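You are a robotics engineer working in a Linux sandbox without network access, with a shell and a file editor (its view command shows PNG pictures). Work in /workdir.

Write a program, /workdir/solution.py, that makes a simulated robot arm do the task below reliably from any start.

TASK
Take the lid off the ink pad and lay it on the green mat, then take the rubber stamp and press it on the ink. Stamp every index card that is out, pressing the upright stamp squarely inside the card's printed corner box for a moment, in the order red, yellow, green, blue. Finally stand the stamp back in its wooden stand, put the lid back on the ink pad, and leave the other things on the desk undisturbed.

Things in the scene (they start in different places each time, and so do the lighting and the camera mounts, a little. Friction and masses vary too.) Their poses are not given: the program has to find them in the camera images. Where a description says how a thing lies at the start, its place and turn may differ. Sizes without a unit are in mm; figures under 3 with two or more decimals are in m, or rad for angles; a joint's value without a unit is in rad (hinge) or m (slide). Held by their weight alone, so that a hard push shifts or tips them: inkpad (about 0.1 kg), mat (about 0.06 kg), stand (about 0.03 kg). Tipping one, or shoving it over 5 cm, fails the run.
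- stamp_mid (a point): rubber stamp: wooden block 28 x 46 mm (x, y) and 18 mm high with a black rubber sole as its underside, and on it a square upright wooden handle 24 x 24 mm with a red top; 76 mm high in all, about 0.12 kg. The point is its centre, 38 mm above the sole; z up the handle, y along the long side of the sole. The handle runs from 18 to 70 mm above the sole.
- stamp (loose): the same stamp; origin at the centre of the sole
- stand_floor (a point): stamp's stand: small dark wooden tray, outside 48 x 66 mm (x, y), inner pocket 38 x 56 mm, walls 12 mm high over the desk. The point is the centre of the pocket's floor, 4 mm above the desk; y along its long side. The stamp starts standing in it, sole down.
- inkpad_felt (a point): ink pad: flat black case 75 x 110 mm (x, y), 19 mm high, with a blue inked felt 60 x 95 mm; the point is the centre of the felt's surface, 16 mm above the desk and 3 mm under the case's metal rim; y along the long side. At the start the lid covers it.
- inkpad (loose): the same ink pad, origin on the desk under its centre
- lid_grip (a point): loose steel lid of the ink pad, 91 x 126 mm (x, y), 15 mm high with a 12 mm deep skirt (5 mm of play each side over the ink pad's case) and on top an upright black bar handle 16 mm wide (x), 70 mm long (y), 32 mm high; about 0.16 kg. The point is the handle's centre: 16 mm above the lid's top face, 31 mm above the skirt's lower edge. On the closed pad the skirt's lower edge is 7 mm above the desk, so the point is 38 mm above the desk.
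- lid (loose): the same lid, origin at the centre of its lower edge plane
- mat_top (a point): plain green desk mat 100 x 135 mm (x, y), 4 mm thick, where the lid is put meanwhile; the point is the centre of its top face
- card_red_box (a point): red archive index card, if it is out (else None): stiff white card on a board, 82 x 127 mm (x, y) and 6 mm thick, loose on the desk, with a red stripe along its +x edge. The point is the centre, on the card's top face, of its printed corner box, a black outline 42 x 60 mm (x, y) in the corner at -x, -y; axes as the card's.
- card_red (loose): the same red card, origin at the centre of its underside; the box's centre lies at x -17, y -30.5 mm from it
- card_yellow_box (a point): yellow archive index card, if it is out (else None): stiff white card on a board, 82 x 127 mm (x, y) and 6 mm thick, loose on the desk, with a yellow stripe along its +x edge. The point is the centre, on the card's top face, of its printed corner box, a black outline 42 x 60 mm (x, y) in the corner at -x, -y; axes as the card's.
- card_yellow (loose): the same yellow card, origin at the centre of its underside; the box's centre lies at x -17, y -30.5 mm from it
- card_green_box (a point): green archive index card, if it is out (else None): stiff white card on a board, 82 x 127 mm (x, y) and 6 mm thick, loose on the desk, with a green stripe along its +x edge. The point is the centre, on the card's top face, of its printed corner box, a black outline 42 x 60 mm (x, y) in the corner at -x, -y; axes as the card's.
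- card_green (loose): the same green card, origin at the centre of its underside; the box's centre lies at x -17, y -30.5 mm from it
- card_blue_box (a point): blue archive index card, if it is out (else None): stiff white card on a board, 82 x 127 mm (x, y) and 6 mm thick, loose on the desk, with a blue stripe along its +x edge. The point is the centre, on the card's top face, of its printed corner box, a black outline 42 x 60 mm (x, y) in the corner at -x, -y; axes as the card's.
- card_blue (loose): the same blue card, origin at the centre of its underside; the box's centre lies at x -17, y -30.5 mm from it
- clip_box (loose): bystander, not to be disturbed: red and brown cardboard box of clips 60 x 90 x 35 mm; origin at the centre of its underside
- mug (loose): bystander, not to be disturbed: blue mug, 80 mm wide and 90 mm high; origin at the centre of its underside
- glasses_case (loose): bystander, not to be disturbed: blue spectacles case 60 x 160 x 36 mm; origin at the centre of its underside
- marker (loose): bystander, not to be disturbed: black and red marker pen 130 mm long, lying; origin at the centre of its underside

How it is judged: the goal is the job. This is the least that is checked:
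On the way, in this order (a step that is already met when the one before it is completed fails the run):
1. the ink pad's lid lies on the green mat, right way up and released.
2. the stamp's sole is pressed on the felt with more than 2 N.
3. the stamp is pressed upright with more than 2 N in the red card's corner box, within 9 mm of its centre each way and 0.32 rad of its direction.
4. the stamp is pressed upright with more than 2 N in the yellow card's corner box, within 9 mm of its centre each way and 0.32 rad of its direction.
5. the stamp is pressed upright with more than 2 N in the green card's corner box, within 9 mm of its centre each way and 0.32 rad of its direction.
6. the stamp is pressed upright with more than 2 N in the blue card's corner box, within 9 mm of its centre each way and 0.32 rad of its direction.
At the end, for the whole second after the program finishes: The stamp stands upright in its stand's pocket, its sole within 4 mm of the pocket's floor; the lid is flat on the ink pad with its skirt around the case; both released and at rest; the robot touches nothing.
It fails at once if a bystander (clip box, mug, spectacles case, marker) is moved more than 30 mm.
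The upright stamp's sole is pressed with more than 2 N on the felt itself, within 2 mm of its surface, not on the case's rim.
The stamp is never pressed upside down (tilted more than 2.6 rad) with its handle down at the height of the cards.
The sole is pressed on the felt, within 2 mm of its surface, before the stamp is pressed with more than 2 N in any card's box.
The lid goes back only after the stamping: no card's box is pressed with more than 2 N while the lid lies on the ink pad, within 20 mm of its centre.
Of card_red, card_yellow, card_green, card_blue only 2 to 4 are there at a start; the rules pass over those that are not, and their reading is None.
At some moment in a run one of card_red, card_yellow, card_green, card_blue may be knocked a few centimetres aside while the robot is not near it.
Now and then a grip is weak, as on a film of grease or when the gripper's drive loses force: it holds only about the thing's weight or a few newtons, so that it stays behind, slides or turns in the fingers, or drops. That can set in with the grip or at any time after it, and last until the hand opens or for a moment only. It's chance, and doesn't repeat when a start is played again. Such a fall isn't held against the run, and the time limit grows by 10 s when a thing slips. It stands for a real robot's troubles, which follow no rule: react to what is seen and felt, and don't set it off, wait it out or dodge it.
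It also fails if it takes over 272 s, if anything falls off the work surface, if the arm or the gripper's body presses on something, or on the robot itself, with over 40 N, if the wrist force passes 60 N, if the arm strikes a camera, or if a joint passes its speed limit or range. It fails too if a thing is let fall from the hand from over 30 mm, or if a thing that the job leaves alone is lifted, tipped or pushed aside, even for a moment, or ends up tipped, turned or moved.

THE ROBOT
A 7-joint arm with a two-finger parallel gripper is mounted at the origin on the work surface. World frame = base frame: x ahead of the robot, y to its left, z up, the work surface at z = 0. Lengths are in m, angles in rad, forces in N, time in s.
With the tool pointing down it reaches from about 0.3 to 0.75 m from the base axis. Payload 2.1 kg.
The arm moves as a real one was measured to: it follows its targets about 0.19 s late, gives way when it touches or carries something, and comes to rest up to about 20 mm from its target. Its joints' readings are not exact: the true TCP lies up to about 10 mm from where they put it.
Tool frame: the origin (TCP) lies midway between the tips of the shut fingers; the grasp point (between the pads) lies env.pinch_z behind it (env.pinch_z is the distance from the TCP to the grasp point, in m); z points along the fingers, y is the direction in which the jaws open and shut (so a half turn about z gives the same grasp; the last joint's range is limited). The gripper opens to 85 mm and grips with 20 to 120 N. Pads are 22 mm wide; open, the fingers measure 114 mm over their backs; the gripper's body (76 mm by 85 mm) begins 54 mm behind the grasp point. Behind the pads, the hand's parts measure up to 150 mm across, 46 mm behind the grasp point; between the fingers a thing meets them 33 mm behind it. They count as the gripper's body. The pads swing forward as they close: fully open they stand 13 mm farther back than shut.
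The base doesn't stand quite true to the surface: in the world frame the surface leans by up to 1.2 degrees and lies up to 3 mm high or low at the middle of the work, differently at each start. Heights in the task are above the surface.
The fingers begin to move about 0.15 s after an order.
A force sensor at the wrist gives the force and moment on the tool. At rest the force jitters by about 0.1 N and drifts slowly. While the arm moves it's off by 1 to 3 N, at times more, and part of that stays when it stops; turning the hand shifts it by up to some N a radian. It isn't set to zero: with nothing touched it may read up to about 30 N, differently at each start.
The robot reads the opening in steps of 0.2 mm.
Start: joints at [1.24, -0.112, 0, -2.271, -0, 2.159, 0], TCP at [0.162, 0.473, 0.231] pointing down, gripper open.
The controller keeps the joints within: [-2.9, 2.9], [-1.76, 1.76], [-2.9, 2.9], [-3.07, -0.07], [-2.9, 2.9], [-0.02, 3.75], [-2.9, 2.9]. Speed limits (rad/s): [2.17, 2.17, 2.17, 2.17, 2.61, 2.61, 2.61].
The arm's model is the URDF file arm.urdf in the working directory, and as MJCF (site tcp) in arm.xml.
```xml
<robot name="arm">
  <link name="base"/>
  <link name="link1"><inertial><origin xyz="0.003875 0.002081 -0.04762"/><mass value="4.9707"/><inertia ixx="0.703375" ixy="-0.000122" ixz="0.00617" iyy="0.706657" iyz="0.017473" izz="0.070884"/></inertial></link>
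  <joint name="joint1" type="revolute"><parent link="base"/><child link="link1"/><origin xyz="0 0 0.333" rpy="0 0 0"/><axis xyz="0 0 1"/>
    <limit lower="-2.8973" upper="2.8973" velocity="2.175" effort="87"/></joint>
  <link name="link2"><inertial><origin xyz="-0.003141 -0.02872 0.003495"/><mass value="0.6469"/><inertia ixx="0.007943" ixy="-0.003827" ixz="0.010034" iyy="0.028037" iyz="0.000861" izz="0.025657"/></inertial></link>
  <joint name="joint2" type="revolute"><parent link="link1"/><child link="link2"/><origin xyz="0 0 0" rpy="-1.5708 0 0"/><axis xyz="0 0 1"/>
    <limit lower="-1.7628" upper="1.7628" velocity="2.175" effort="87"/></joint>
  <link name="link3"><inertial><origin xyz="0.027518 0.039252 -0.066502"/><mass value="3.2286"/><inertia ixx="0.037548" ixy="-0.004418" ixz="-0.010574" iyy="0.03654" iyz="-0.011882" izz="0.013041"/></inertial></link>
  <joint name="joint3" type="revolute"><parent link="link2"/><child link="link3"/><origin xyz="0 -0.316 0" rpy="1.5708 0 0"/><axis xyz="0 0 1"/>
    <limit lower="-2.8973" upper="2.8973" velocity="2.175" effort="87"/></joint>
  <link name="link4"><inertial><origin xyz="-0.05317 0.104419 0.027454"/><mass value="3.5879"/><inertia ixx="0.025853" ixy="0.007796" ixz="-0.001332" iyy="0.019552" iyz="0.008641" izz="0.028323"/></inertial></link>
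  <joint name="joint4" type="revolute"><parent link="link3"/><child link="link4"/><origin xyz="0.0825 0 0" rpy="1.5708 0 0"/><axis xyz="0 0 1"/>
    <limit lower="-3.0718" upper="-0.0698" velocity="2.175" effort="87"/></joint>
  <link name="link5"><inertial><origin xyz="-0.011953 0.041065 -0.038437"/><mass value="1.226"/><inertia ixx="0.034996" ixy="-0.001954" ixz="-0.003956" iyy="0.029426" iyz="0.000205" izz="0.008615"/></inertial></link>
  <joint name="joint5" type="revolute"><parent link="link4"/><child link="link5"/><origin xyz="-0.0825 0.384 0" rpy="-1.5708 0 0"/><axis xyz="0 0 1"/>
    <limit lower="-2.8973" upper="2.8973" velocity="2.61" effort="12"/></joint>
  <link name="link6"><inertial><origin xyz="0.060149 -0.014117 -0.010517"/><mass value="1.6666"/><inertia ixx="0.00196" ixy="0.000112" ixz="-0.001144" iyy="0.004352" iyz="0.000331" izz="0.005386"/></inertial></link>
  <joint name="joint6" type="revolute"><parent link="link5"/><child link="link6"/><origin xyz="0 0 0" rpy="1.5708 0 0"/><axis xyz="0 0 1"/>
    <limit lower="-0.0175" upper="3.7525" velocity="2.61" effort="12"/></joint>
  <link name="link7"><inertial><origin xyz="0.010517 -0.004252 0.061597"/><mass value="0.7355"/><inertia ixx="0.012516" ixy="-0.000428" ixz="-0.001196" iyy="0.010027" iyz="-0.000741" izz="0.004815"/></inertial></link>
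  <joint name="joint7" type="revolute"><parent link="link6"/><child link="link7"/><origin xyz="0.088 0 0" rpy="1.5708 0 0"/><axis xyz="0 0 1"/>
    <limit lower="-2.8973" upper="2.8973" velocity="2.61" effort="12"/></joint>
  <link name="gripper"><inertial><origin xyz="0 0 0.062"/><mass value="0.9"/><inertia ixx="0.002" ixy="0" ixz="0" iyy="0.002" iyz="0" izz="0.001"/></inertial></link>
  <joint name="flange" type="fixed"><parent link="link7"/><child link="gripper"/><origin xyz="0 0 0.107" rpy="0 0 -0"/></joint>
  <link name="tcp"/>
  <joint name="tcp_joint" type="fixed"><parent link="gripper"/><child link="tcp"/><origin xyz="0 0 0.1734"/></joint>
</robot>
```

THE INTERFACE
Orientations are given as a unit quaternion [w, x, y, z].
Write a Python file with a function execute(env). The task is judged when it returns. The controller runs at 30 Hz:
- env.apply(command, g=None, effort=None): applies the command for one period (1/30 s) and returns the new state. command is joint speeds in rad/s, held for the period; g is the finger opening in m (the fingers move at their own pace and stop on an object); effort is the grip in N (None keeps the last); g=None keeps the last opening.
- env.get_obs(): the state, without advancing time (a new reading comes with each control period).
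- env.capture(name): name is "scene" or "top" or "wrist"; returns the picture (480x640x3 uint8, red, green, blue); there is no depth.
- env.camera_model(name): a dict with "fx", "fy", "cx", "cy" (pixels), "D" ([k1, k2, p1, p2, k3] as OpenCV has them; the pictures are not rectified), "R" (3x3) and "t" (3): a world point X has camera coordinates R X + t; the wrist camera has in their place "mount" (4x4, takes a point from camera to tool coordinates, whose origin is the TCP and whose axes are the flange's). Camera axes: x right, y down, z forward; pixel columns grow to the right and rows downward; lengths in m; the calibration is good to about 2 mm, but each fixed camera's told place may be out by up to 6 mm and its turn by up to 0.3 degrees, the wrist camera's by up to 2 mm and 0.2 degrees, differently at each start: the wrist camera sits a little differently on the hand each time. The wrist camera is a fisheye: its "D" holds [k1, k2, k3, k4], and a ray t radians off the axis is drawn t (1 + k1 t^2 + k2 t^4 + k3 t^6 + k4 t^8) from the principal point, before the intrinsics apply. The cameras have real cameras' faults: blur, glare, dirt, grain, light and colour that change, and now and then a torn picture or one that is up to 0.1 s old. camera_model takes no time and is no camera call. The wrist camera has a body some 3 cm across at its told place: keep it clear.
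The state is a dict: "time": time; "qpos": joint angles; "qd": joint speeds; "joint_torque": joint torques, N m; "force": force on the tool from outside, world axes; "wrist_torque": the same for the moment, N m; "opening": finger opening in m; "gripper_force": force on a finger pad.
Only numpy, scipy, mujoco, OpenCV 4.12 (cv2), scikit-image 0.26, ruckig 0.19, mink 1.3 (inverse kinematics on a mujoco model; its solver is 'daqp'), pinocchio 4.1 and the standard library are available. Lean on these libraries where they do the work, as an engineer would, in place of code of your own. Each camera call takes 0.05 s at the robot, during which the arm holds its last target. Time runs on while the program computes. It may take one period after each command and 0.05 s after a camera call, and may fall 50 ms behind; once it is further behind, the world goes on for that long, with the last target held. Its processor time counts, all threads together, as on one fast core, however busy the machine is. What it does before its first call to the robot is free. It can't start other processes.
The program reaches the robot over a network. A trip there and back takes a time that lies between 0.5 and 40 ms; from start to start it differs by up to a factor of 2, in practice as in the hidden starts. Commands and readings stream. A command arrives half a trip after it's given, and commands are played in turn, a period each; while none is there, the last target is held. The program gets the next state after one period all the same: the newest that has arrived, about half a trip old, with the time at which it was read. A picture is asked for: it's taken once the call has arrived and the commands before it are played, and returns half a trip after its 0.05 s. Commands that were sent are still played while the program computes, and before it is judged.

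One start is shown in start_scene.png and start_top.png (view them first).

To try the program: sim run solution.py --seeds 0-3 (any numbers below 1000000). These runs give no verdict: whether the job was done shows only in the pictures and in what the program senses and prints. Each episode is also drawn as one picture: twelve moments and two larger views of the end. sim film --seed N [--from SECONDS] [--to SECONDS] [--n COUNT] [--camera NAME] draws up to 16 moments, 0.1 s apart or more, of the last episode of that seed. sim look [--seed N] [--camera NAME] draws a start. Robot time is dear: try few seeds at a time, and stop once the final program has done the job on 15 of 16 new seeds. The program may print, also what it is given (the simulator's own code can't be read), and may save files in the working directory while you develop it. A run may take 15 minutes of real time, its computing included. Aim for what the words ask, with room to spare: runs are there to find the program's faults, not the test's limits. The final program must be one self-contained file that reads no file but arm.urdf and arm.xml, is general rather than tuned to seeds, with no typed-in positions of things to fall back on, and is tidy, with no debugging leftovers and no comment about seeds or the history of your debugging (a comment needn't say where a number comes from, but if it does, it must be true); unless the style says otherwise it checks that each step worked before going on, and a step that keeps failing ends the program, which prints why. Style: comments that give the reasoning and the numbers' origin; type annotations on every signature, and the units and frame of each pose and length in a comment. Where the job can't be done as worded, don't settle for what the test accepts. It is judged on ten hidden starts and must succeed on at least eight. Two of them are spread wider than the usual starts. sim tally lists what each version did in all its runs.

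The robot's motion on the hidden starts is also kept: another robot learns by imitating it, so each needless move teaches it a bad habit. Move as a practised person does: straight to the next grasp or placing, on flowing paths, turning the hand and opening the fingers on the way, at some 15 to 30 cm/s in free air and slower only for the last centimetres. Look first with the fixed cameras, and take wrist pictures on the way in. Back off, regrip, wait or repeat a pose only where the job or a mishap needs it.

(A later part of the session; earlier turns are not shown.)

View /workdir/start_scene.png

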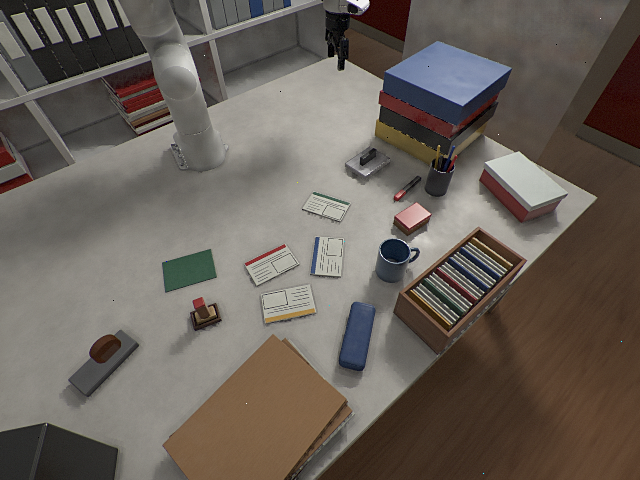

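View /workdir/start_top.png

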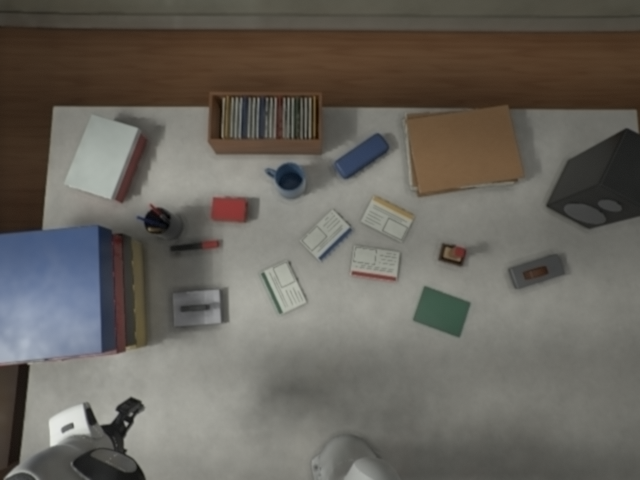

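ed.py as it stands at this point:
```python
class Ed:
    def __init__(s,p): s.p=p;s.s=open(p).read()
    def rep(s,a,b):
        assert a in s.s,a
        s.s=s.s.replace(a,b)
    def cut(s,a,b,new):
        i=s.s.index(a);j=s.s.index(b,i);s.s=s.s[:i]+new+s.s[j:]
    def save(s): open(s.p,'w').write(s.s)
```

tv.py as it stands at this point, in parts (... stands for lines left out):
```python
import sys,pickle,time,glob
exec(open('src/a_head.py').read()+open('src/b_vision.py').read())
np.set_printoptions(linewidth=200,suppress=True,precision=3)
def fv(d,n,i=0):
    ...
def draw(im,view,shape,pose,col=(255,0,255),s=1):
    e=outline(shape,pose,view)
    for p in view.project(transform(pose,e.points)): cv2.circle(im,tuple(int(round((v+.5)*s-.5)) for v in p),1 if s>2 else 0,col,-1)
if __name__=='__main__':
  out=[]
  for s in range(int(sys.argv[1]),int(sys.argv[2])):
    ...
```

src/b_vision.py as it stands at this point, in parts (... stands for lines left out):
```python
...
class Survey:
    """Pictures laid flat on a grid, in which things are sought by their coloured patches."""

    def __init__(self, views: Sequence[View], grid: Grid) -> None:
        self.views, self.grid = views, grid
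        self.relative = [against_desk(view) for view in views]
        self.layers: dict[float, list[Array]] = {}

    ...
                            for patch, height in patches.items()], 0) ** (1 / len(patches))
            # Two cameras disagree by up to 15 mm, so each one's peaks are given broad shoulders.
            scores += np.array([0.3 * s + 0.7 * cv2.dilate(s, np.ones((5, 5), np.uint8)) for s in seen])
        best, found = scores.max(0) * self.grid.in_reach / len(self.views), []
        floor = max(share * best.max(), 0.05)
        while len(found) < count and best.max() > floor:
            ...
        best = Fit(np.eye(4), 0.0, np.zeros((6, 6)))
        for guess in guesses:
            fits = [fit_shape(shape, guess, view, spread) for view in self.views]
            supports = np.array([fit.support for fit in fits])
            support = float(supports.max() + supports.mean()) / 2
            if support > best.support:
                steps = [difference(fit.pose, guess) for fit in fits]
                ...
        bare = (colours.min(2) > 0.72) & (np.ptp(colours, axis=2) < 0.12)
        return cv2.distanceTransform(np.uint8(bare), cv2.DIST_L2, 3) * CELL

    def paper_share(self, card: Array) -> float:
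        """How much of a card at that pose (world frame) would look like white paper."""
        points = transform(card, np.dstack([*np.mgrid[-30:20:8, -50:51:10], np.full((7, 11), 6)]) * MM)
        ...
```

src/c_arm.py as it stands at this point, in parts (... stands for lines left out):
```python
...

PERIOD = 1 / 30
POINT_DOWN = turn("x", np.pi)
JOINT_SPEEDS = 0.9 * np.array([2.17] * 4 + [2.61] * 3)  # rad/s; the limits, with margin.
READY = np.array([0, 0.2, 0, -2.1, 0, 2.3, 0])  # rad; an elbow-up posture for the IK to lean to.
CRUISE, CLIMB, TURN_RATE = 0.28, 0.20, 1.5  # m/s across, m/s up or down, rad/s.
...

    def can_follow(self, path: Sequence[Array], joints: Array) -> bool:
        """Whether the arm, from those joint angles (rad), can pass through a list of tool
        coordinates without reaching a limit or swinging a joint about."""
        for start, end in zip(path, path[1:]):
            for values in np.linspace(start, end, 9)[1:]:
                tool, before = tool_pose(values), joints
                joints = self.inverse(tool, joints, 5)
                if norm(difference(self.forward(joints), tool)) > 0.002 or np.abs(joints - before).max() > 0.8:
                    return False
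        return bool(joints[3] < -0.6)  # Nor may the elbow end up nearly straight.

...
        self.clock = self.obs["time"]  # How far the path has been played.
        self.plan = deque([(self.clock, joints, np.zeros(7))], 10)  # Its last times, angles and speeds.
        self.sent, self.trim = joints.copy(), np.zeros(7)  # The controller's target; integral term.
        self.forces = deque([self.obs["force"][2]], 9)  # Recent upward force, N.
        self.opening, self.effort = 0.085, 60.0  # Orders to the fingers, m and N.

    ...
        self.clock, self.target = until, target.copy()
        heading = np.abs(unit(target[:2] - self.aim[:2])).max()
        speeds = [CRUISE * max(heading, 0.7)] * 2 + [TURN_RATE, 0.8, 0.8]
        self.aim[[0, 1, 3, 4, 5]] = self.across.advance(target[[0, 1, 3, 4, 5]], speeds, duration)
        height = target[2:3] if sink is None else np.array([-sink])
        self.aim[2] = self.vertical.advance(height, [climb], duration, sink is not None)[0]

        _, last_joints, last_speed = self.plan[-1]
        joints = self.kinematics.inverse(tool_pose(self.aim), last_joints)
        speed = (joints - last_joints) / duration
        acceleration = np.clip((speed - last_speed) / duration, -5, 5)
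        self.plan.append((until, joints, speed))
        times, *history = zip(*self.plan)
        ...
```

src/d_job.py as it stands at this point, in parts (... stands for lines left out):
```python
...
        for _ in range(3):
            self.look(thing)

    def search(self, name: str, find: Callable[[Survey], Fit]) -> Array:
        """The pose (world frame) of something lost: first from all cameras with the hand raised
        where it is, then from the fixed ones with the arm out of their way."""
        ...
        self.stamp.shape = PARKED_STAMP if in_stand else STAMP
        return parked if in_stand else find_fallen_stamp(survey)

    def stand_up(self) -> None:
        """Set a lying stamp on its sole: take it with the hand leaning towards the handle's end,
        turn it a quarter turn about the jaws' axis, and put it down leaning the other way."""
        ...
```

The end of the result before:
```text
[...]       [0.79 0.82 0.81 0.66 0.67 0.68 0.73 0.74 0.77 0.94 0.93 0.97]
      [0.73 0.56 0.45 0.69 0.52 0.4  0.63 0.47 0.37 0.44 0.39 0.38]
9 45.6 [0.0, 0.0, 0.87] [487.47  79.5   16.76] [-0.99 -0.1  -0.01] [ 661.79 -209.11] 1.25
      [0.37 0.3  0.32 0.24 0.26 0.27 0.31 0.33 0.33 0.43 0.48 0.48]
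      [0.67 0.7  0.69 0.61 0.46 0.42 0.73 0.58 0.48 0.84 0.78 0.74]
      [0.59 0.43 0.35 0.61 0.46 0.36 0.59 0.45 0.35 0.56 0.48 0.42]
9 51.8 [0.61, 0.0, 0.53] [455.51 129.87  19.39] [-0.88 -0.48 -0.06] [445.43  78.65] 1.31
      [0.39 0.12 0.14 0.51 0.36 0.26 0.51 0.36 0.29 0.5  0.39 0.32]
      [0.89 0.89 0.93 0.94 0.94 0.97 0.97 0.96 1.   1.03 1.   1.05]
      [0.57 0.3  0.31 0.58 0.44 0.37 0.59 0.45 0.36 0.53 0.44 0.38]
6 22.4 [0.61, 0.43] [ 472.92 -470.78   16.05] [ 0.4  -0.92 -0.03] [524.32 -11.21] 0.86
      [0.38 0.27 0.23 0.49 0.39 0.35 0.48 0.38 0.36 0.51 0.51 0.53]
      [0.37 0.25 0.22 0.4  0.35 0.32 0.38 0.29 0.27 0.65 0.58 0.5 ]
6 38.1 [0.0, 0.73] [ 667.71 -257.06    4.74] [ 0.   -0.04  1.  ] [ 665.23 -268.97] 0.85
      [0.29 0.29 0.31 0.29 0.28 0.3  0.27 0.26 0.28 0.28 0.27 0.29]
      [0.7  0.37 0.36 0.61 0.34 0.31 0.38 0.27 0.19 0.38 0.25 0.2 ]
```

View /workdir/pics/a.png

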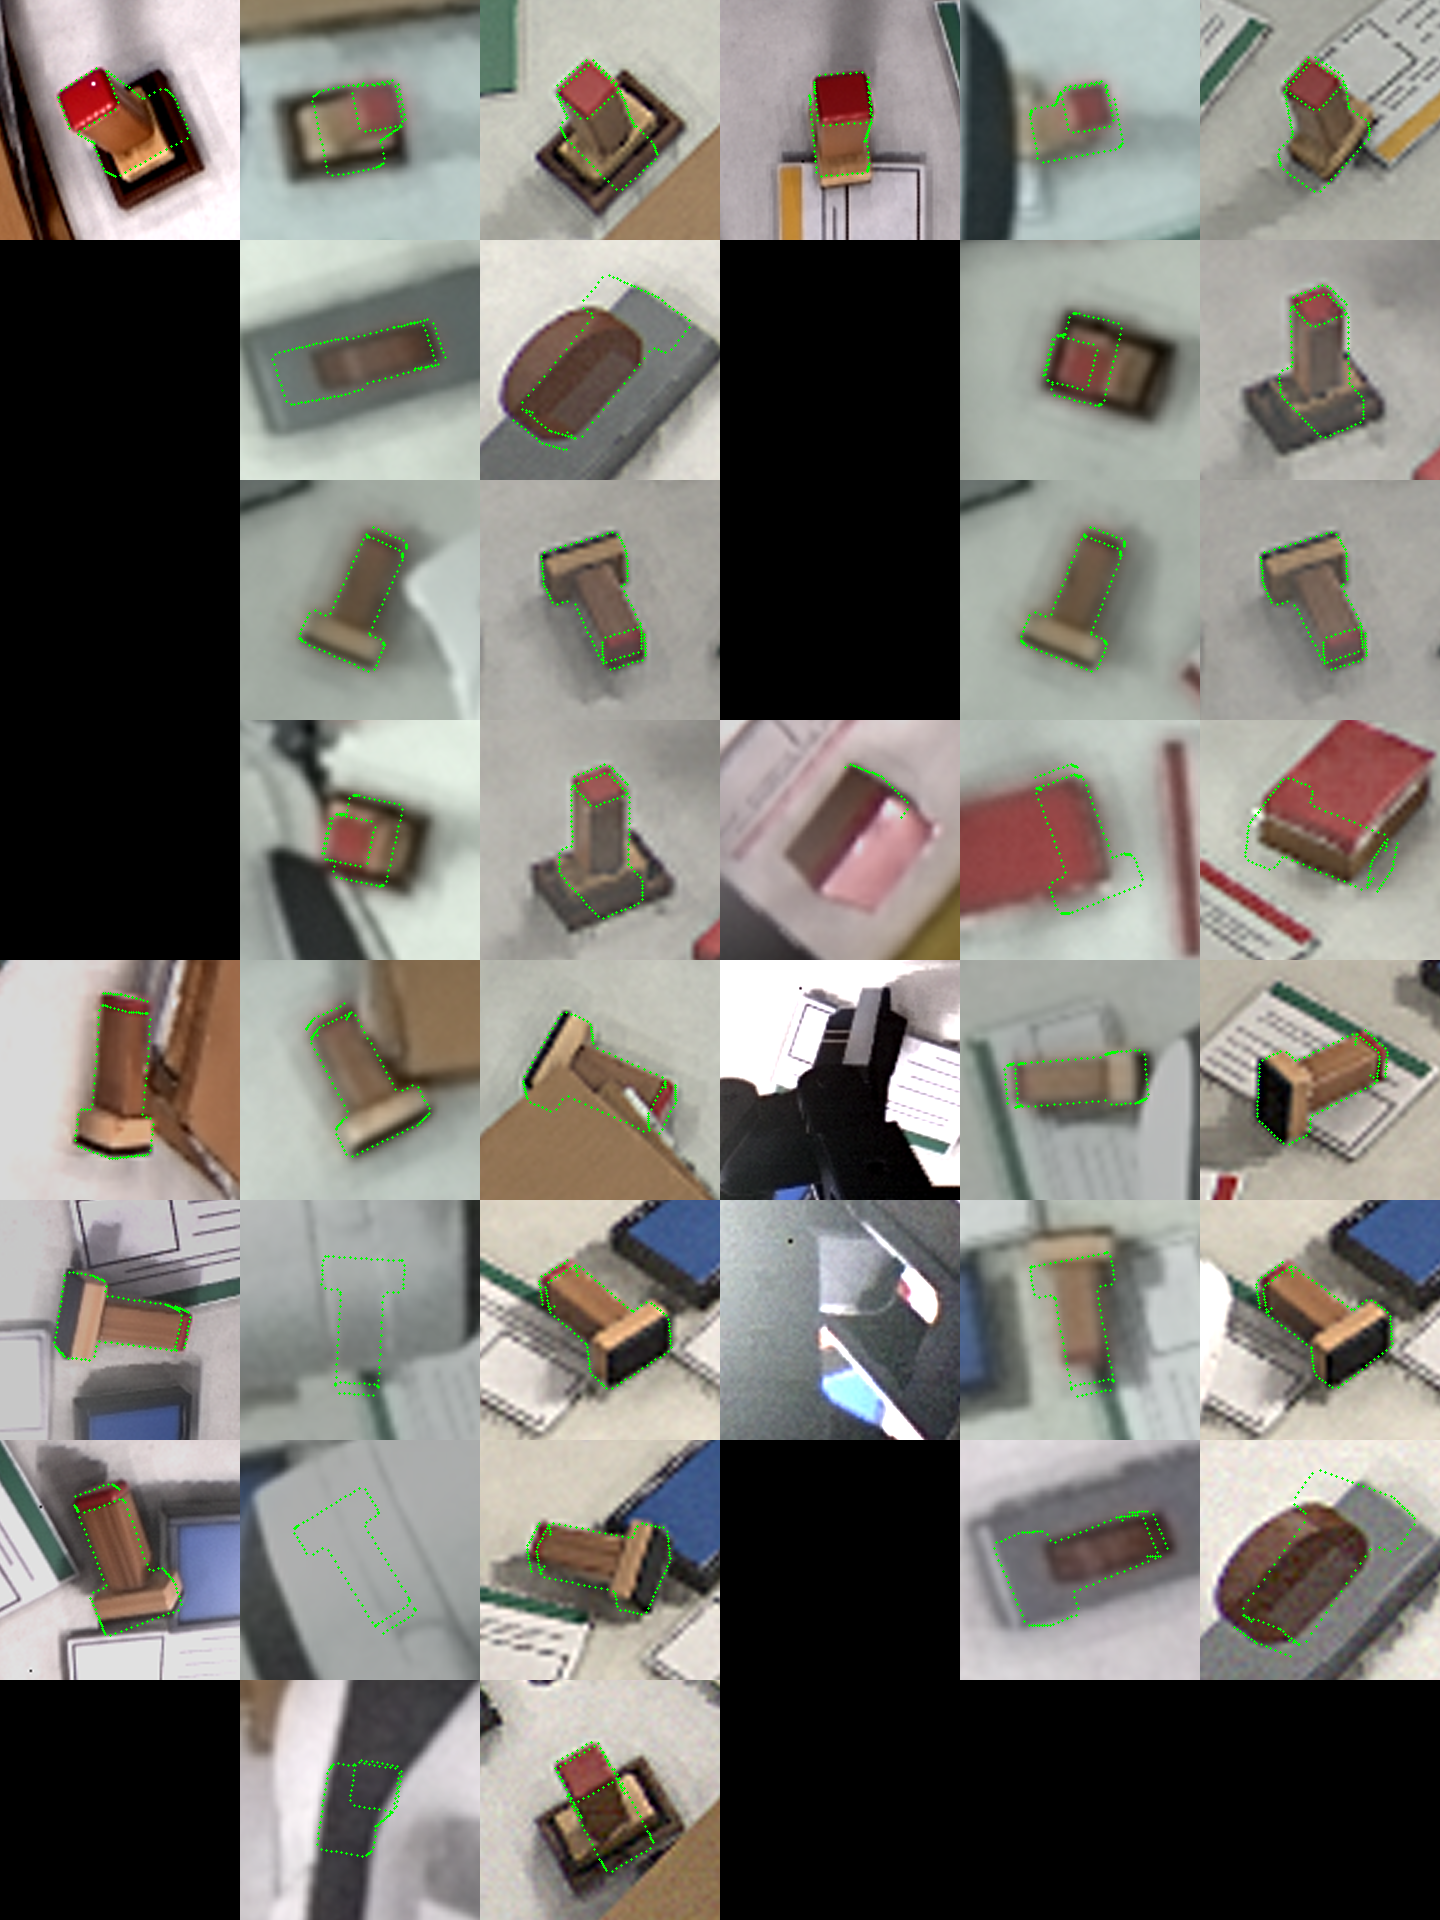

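```bash
cd /workdir && export OMP_NUM_THREADS=1 && cp -r src src_v12 && cat > e1.py <<'E'
from ed import Ed
b=Ed('src/b_vision.py')
b.rep('''    def __init__(self, views: Sequence[View], grid: Grid) -> None:
        self.views, self.grid = views, grid
''','''    def __init__(self, views: Sequence[View], grid: Grid, where: Array | bool = True) -> None:
        """where marks the grid's cells that are worth searching."""
        self.views, self.grid, self.where = views, grid, grid.in_reach & where
''')
b.rep("scores.max(0) * self.grid.in_reach /","scores.max(0) * self.where /")
b.cut('    def paper_share(','ON_DESK = ','''    def wood_or_red(self) -> Array:
        """The cells on or by broad brown or red things, as the first view shows them."""
        colours = self.layer(0.02)[0]
        warm = np.uint8(colours[..., 0] - colours[..., 2] > 0.08)
        # Erosion by 16 mm takes out the cards' stripes.
        return cv2.dilate(cv2.erode(warm, np.ones((5, 5), np.uint8)), np.ones((9, 9), np.uint8)) > 0

    def colours(self, index: int, points: Array) -> Array:
        """Colours, against the desk's, of points (rows, columns, 3; m, world frame) in one view."""
        return cv2.remap(self.relative[index], self.views[index].project(points), None, cv2.INTER_LINEAR)

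    def paper_share(self, card: Array) -> float:
        """How much of a card at that pose (world frame) would look like white paper."""
        points = transform(card, np.dstack([*np.mgrid[-30:20:8, -50:51:10], np.full((7, 11), 6)]) * MM)
        colours = np.array([self.colours(index, points) for index in range(len(self.views))])
        return float(((colours.min(-1) > 0.4) & (np.ptp(colours, axis=-1) < 0.2 * colours.max(-1))).mean())

    def shows_red_cap(self, index: int, stamp: Array) -> bool:
        """Whether one view is red where the top of a stamp at that pose (world frame) would be."""
        red, green, _ = self.colours(index, transform(stamp, np.array([[[0, 0, 0.075]]])))[0, 0]
        return bool(red - green > 0.2)


''')
b.rep('''            supports = np.array([fit.support for fit in fits])
''','''            for fit in fits:  # A few edges fit almost anywhere.
                fit.support *= min(fit.evidence / 25, 1)
            supports = np.array([fit.support for fit in fits])
''')
b.save()

c=Ed('src/c_arm.py')
c.rep('''        coordinates without reaching a limit or swinging a joint about."""''','''        coordinates without reaching a limit or swinging a joint about, as the wrist does when
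        joint 6 nears half a turn."""''')
c.rep('''                if norm(difference(self.forward(joints), tool)) > 0.002 or np.abs(joints - before).max() > 0.8:
                    return False''','''                missed = norm(difference(self.forward(joints), tool)) > 0.002
                if missed or np.abs(joints - before).max() > 0.8 or joints[5] > 2.8:
                    return False''')
c.rep("JOINT_SPEEDS = 0.9 *","JOINT_SPEEDS = 0.8 *")
c.rep('''        self.forces = deque(''','''        self.pace = 1.0  # Below 1 the path is played slower, to spare a joint that would race.
        self.forces = deque(''')
c.rep("speeds, duration)\n        height","speeds, self.pace * duration)\n        height")
c.rep("[climb], duration, sink","[climb], self.pace * duration, sink")
c.rep('''        acceleration = np.clip((speed''','''        spare = 0.75 / max(np.abs(speed / JOINT_SPEEDS).max(), 0.1)
        self.pace = float(np.clip(self.pace * np.clip(spare, 0.8, 1.04), 0.15, 1))
        acceleration = np.clip((speed''')
c.save()

d=Ed('src/d_job.py')
d.cut('    def search(','    def stand_up(','''    def search(self, name: str, find: Callable[[Survey], Fit], where: Array | bool = True) -> Array:
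        """The pose (world frame) of something lost near the hand, on the marked cells of DESK.

        All cameras look with the hand raised where it is. Unless two of them agree, the arm draws
        back out of the fixed cameras' way, and in the end the whole desk is searched."""
        aim, self.free_height = self.arm.aim.copy(), 0.14
        near = np.linalg.norm(DESK.xy - aim[:2], axis=2) < 0.22
        vantages = [np.r_[aim[:2], 0.2, aim[3], 0, 0], np.r_[0.31 * unit(aim[:2]), 0.22, aim[3], 0, 0]]
        for attempt in range(TRIES):
            self.move_to(vantages[attempt] if attempt < 2 else self.start)
            views = [self.picture()] if attempt < 2 else []
            views += [self.arm.fixed_view("top"), self.arm.fixed_view("scene")]
            fit = find(Survey(views, DESK, where & (near | (attempt > 2))))
            LOG('search', name, fit.support, [round(f.support, 2) for f in fit.each], fit.pose[:3, 3], fit.pose[:3, 2])
            *_, second, best = sorted([0.0, 0.0, *(one.support for one in fit.each)])
            if best > 0.65 - 0.05 * attempt and second >= 0.45 - 0.15 * attempt:
                return fit.pose
        raise JobFailed(f"the {name} is nowhere to be seen")

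    def refind(self, thing: Thing) -> None:
        """Locate a thing that the fingers have lost."""
        self.load, self.taken_at, self.arm.opening = None, None, thing.width + FINGER_ROOM
        self.unmoved.discard(thing)
        if thing is self.lid:
            pose = self.search(thing.name, find_fallen_lid)
        else:  # What was brown or red from the start is not the stamp, unless it is the stand.
            by_stand = np.linalg.norm(DESK.xy - self.stand.pose[:2, 3], axis=2) < 0.06
            pose = self.search(thing.name, self.find_stamp, by_stand | ~self.first_survey.wood_or_red())
        self.map.put(thing, pose, LOST)
        thing.taught = None
        for other in self.map.things:  # It may have shoved what it fell on.
            if other is not thing and norm(other.pose[:2, 3] - pose[:2, 3]) < 0.12:
                other.taught = None
                self.map.put(other, other.pose, SHOVED)

    def find_stamp(self, survey: Survey) -> Fit:
        """The stamp, wherever it is; in the stand it looks different."""
        parked = survey.best_fit(PARKED_STAMP, [self.stand.pose @ STAMP_IN_STAND], ON_DESK)
        in_stand = any(fit.support > 0.72 and survey.shows_red_cap(index, fit.pose)
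                       for index, fit in enumerate(parked.each))
        self.stamp.shape = PARKED_STAMP if in_stand else STAMP
        return parked if in_stand else find_fallen_stamp(survey)

''')
d.save()
E
python e1.py && cat > t3.py <<'E'
exec(open('t2.py').read().split("if __name__")[0])
o=[];ms={}
for s,t,first,vs,xy in cases():
    R=load(s);st=find_parked_stamp(first).pose
    wh=~first.wood_or_red()|(np.linalg.norm(DESK.xy-st[:2,3],axis=2)<.06)
    im=first.layer(0.02)[0].clip(0,1)*255;im[~wh]*=(.3,1,.3);ms[s]=np.uint8(im)[::-1,::-1]
    sv=Survey(vs,DESK,wh&((np.linalg.norm(DESK.xy-xy,axis=2)<.22)|(xy[0]<.2)));f=find_fallen_stamp(sv)
    pk=sv.best_fit(PARKED_STAMP,[st],ON_DESK)
    print(s,'%.1f'%t,[round(x.support,2) for x in f.each],[round(x.evidence) for x in f.each],f.pose[:3,3]*1e3,f.pose[:3,2],'PARK',[(round(x.support,2),sv.shows_red_cap(i,x.pose)) for i,x in enumerate(pk.each)])
sheet(list(ms.values()),3)
E
python t3.py; python tv.py 0 36 | tail -40 | cut -c1-150
```

View /workdir/pics/a.png

```text
3 7.0 [0.55, 0.36, 0.45] [62, 69, 81] [ 654.42 -266.81    6.97] [ 0.07 -0.11  0.99] PARK [(0.97, True), (0.77, True), (1.0, True)]
3 19.8 [0.63, 0.79, 0.53] [79, 91, 90] [626.86 -65.01   3.45] [ 0.   -0.02  1.  ] PARK [(0.0, False), (0.11, False), (0.0, False)]
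7 8.1 [0.0, 0.31] [0, 44] [420.97 -83.87   3.09] [-0.01 -0.02  1.  ] PARK [(0.94, True), (0.99, True)]
7 10.9 [0.47, 0.38] [76, 86] [390.32 240.68   4.67] [-0.03 -0.03  1.  ] PARK [(0.97, True), (0.98, True)]
7 24.8 [0.26, 0.71] [73, 107] [435.62 102.71  16.46] [ 0.93 -0.36 -0.02] PARK [(0.03, False), (0.0, False)]
7 27.8 [0.48, 0.78] [92, 109] [434.98 101.8   16.04] [ 0.94 -0.34 -0.02] PARK [(0.09, False), (0.0, False)]
7 54.3 [0.74, 0.39] [85, 84] [393.45 227.04   4.16] [-0.  0.  1.] PARK [(0.73, True), (1.0, True)]
8 29.1 [0.29, 0.58, 0.49] [56, 72, 76] [ 680.07 -193.12   15.67] [ 0.91  0.42 -0.05] PARK [(0.18, False), (0.0, False), (0.11, False)]
8 36.9 [0.24, 0.01, 0.51] [32, 38, 68] [499.93 309.06   4.31] [0.01 0.   1.  ] PARK [(0.0, False), (0.02, False), (0.09, False)]
9 16.3 [0.0, 0.61, 0.84] [0, 83, 101] [446.96 -16.64  30.94] [-0.06  0.98 -0.2 ] PARK [(0.25, False), (0.05, False), (0.13, False)]
9 40.7 [0.42, 0.0, 0.8] [70, 13, 97] [489.36  74.48  18.04] [-1.   -0.02 -0.02] PARK [(0.91, False), (0.03, False), (0.19, False)]
9 45.6 [0.4, 0.08, 0.57] [75, 29, 71] [ 544.56 -158.92   28.49] [-0.69  0.7  -0.18] PARK [(0.07, False), (0.0, False), (0.19, False)]
9 51.8 [0.61, 0.0, 0.53] [67, 0, 76] [455.51 129.87  19.39] [-0.88 -0.48 -0.06] PARK [(0.09, False), (0.04, False), (0.13, False)]
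6 22.4 [0.14, 0.5] [37, 62] [584.62  47.46  16.08] [-0.02  1.   -0.02] PARK [(0.0, False), (0.19, False)]
6 38.1 [0.0, 0.73] [51, 101] [ 667.71 -257.06    4.74] [ 0.   -0.04  1.  ] PARK [(0.0, False), (0.92, True)]
0 1.32s red 0.11 yellow 0.62 green 0.27 blue 0.64 mat 0.68 lid 0.73 stand 0.98
1 0.79s red 0.70 yellow 0.78 green 0.58 blue 0.06 mat 0.79 lid 0.84 stand 0.98
2 0.76s red 0.78 yellow 0.62 green 0.56 blue 0.17 mat 0.68 lid 0.82 stand 0.97
3 0.90s red 0.22 yellow 0.59 green 0.54 blue 0.12 mat 0.80 lid 0.79 stand 0.96
4 0.93s red 0.56 yellow 0.86 green 0.57 blue 0.69 mat 0.90 lid 0.68 stand 0.95
5 0.84s red 0.54 yellow 0.73 green 0.18 blue 0.71 mat 0.85 lid 0.89 stand 0.95
6 0.94s red 0.71 yellow 0.68 green 0.67 blue 0.66 mat 0.90 lid 0.79 stand 0.90
7 0.94s red 0.65 yellow 0.21 green 0.06 blue 0.66 mat 0.84 lid 0.83 stand 0.95
8 0.92s red 0.71 yellow 0.22 green 0.62 blue 0.77 mat 0.86 lid 0.89 stand 0.97
9 0.93s red 0.15 yellow 0.72 green 0.62 blue 0.71 mat 0.95 lid 0.63 stand 0.99
10 0.87s red 0.60 yellow 0.62 green 0.63 blue 0.62 mat 0.90 lid 0.90 stand 0.91
11 0.87s red 0.60 yellow 0.70 green 0.65 blue 0.73 mat 0.75 lid 0.80 stand 0.83
12 0.81s red 0.13 yellow 0.62 green 0.17 blue 0.67 mat 0.96 lid 0.82 stand 0.75
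13 0.84s red 0.17 yellow 0.72 green 0.61 blue 0.78 mat 0.88 lid 0.82 stand 0.95
14 0.80s red 0.74 yellow 0.26 green 0.55 blue 0.19 mat 0.67 lid 0.90 stand 0.97
15 0.81s red 0.63 yellow 0.63 green 0.58 blue 0.22 mat 0.90 lid 0.90 stand 0.91
16 0.94s red 0.62 yellow 0.60 green 0.70 blue 0.65 mat 0.85 lid 0.89 stand 0.97
17 0.78s red 0.82 yellow 0.65 green 0.50 blue 0.62 mat 0.75 lid 0.80 stand 0.85
18 0.73s red 0.66 yellow 0.80 green 0.77 blue 0.70 mat 0.85 lid 0.83 stand 0.95
19 0.90s red 0.53 yellow 0.17 green 0.54 blue 0.59 mat 0.94 lid 0.90 stand 0.94
20 0.88s red 0.60 yellow 0.62 green 0.15 blue 0.74 mat 0.53 lid 0.82 stand 0.97
21 0.82s red 0.74 yellow 0.70 green 0.16 blue 0.70 mat 0.97 lid 0.76 stand 0.78
22 0.90s red 0.72 yellow 0.58 green 0.66 blue 0.64 mat 0.64 lid 0.67 stand 0.94
23 0.92s red 0.74 yellow 0.71 green 0.55 blue 0.58 mat 0.91 lid 0.77 stand 0.90
24 0.83s red 0.71 yellow 0.61 green 0.58 blue 0.69 mat 0.90 lid 0.75 stand 0.89
25 0.83s red 0.66 yellow 0.71 green 0.65 blue 0.14 mat 0.96 lid 0.82 stand 0.95
26 0.96s red 0.70 yellow 0.60 green 0.65 blue 0.63 mat 0.83 lid 0.91 stand 0.79
27 0.97s red 0.69 yellow 0.60 green 0.60 blue 0.67 mat 0.96 lid 0.75 stand 0.96
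28 1.02s red 0.13 yellow 0.70 green 0.52 blue 0.16 mat 0.93 lid 0.79 stand 0.95
29 0.95s red 0.71 yellow 0.56 green 0.51 blue 0.69 mat 0.43 lid 0.80 stand 0.85
30 0.99s red 0.15 yellow 0.64 green 0.26 blue 0.67 mat 0.69 lid 0.90 stand 0.90
31 1.03s red 0.13 yellow 0.53 green 0.22 blue 0.66 mat 0.89 lid 0.89 stand 0.99
32 1.05s red 0.64 yellow 0.67 green 0.01 blue 0.09 mat 0.73 lid 0.85 stand 0.85
33 1.09s red 0.75 yellow 0.04 green 0.60 blue 0.60 mat 0.78 lid 0.75 stand 0.90
34 0.91s red 0.20 yellow 0.76 green 0.53 blue 0.66 mat 0.78 lid 0.69 stand 0.92
35 0.92s red 0.56 yellow 0.70 green 0.47 blue 0.77 mat 0.94 lid 0.92 stand 0.87
```

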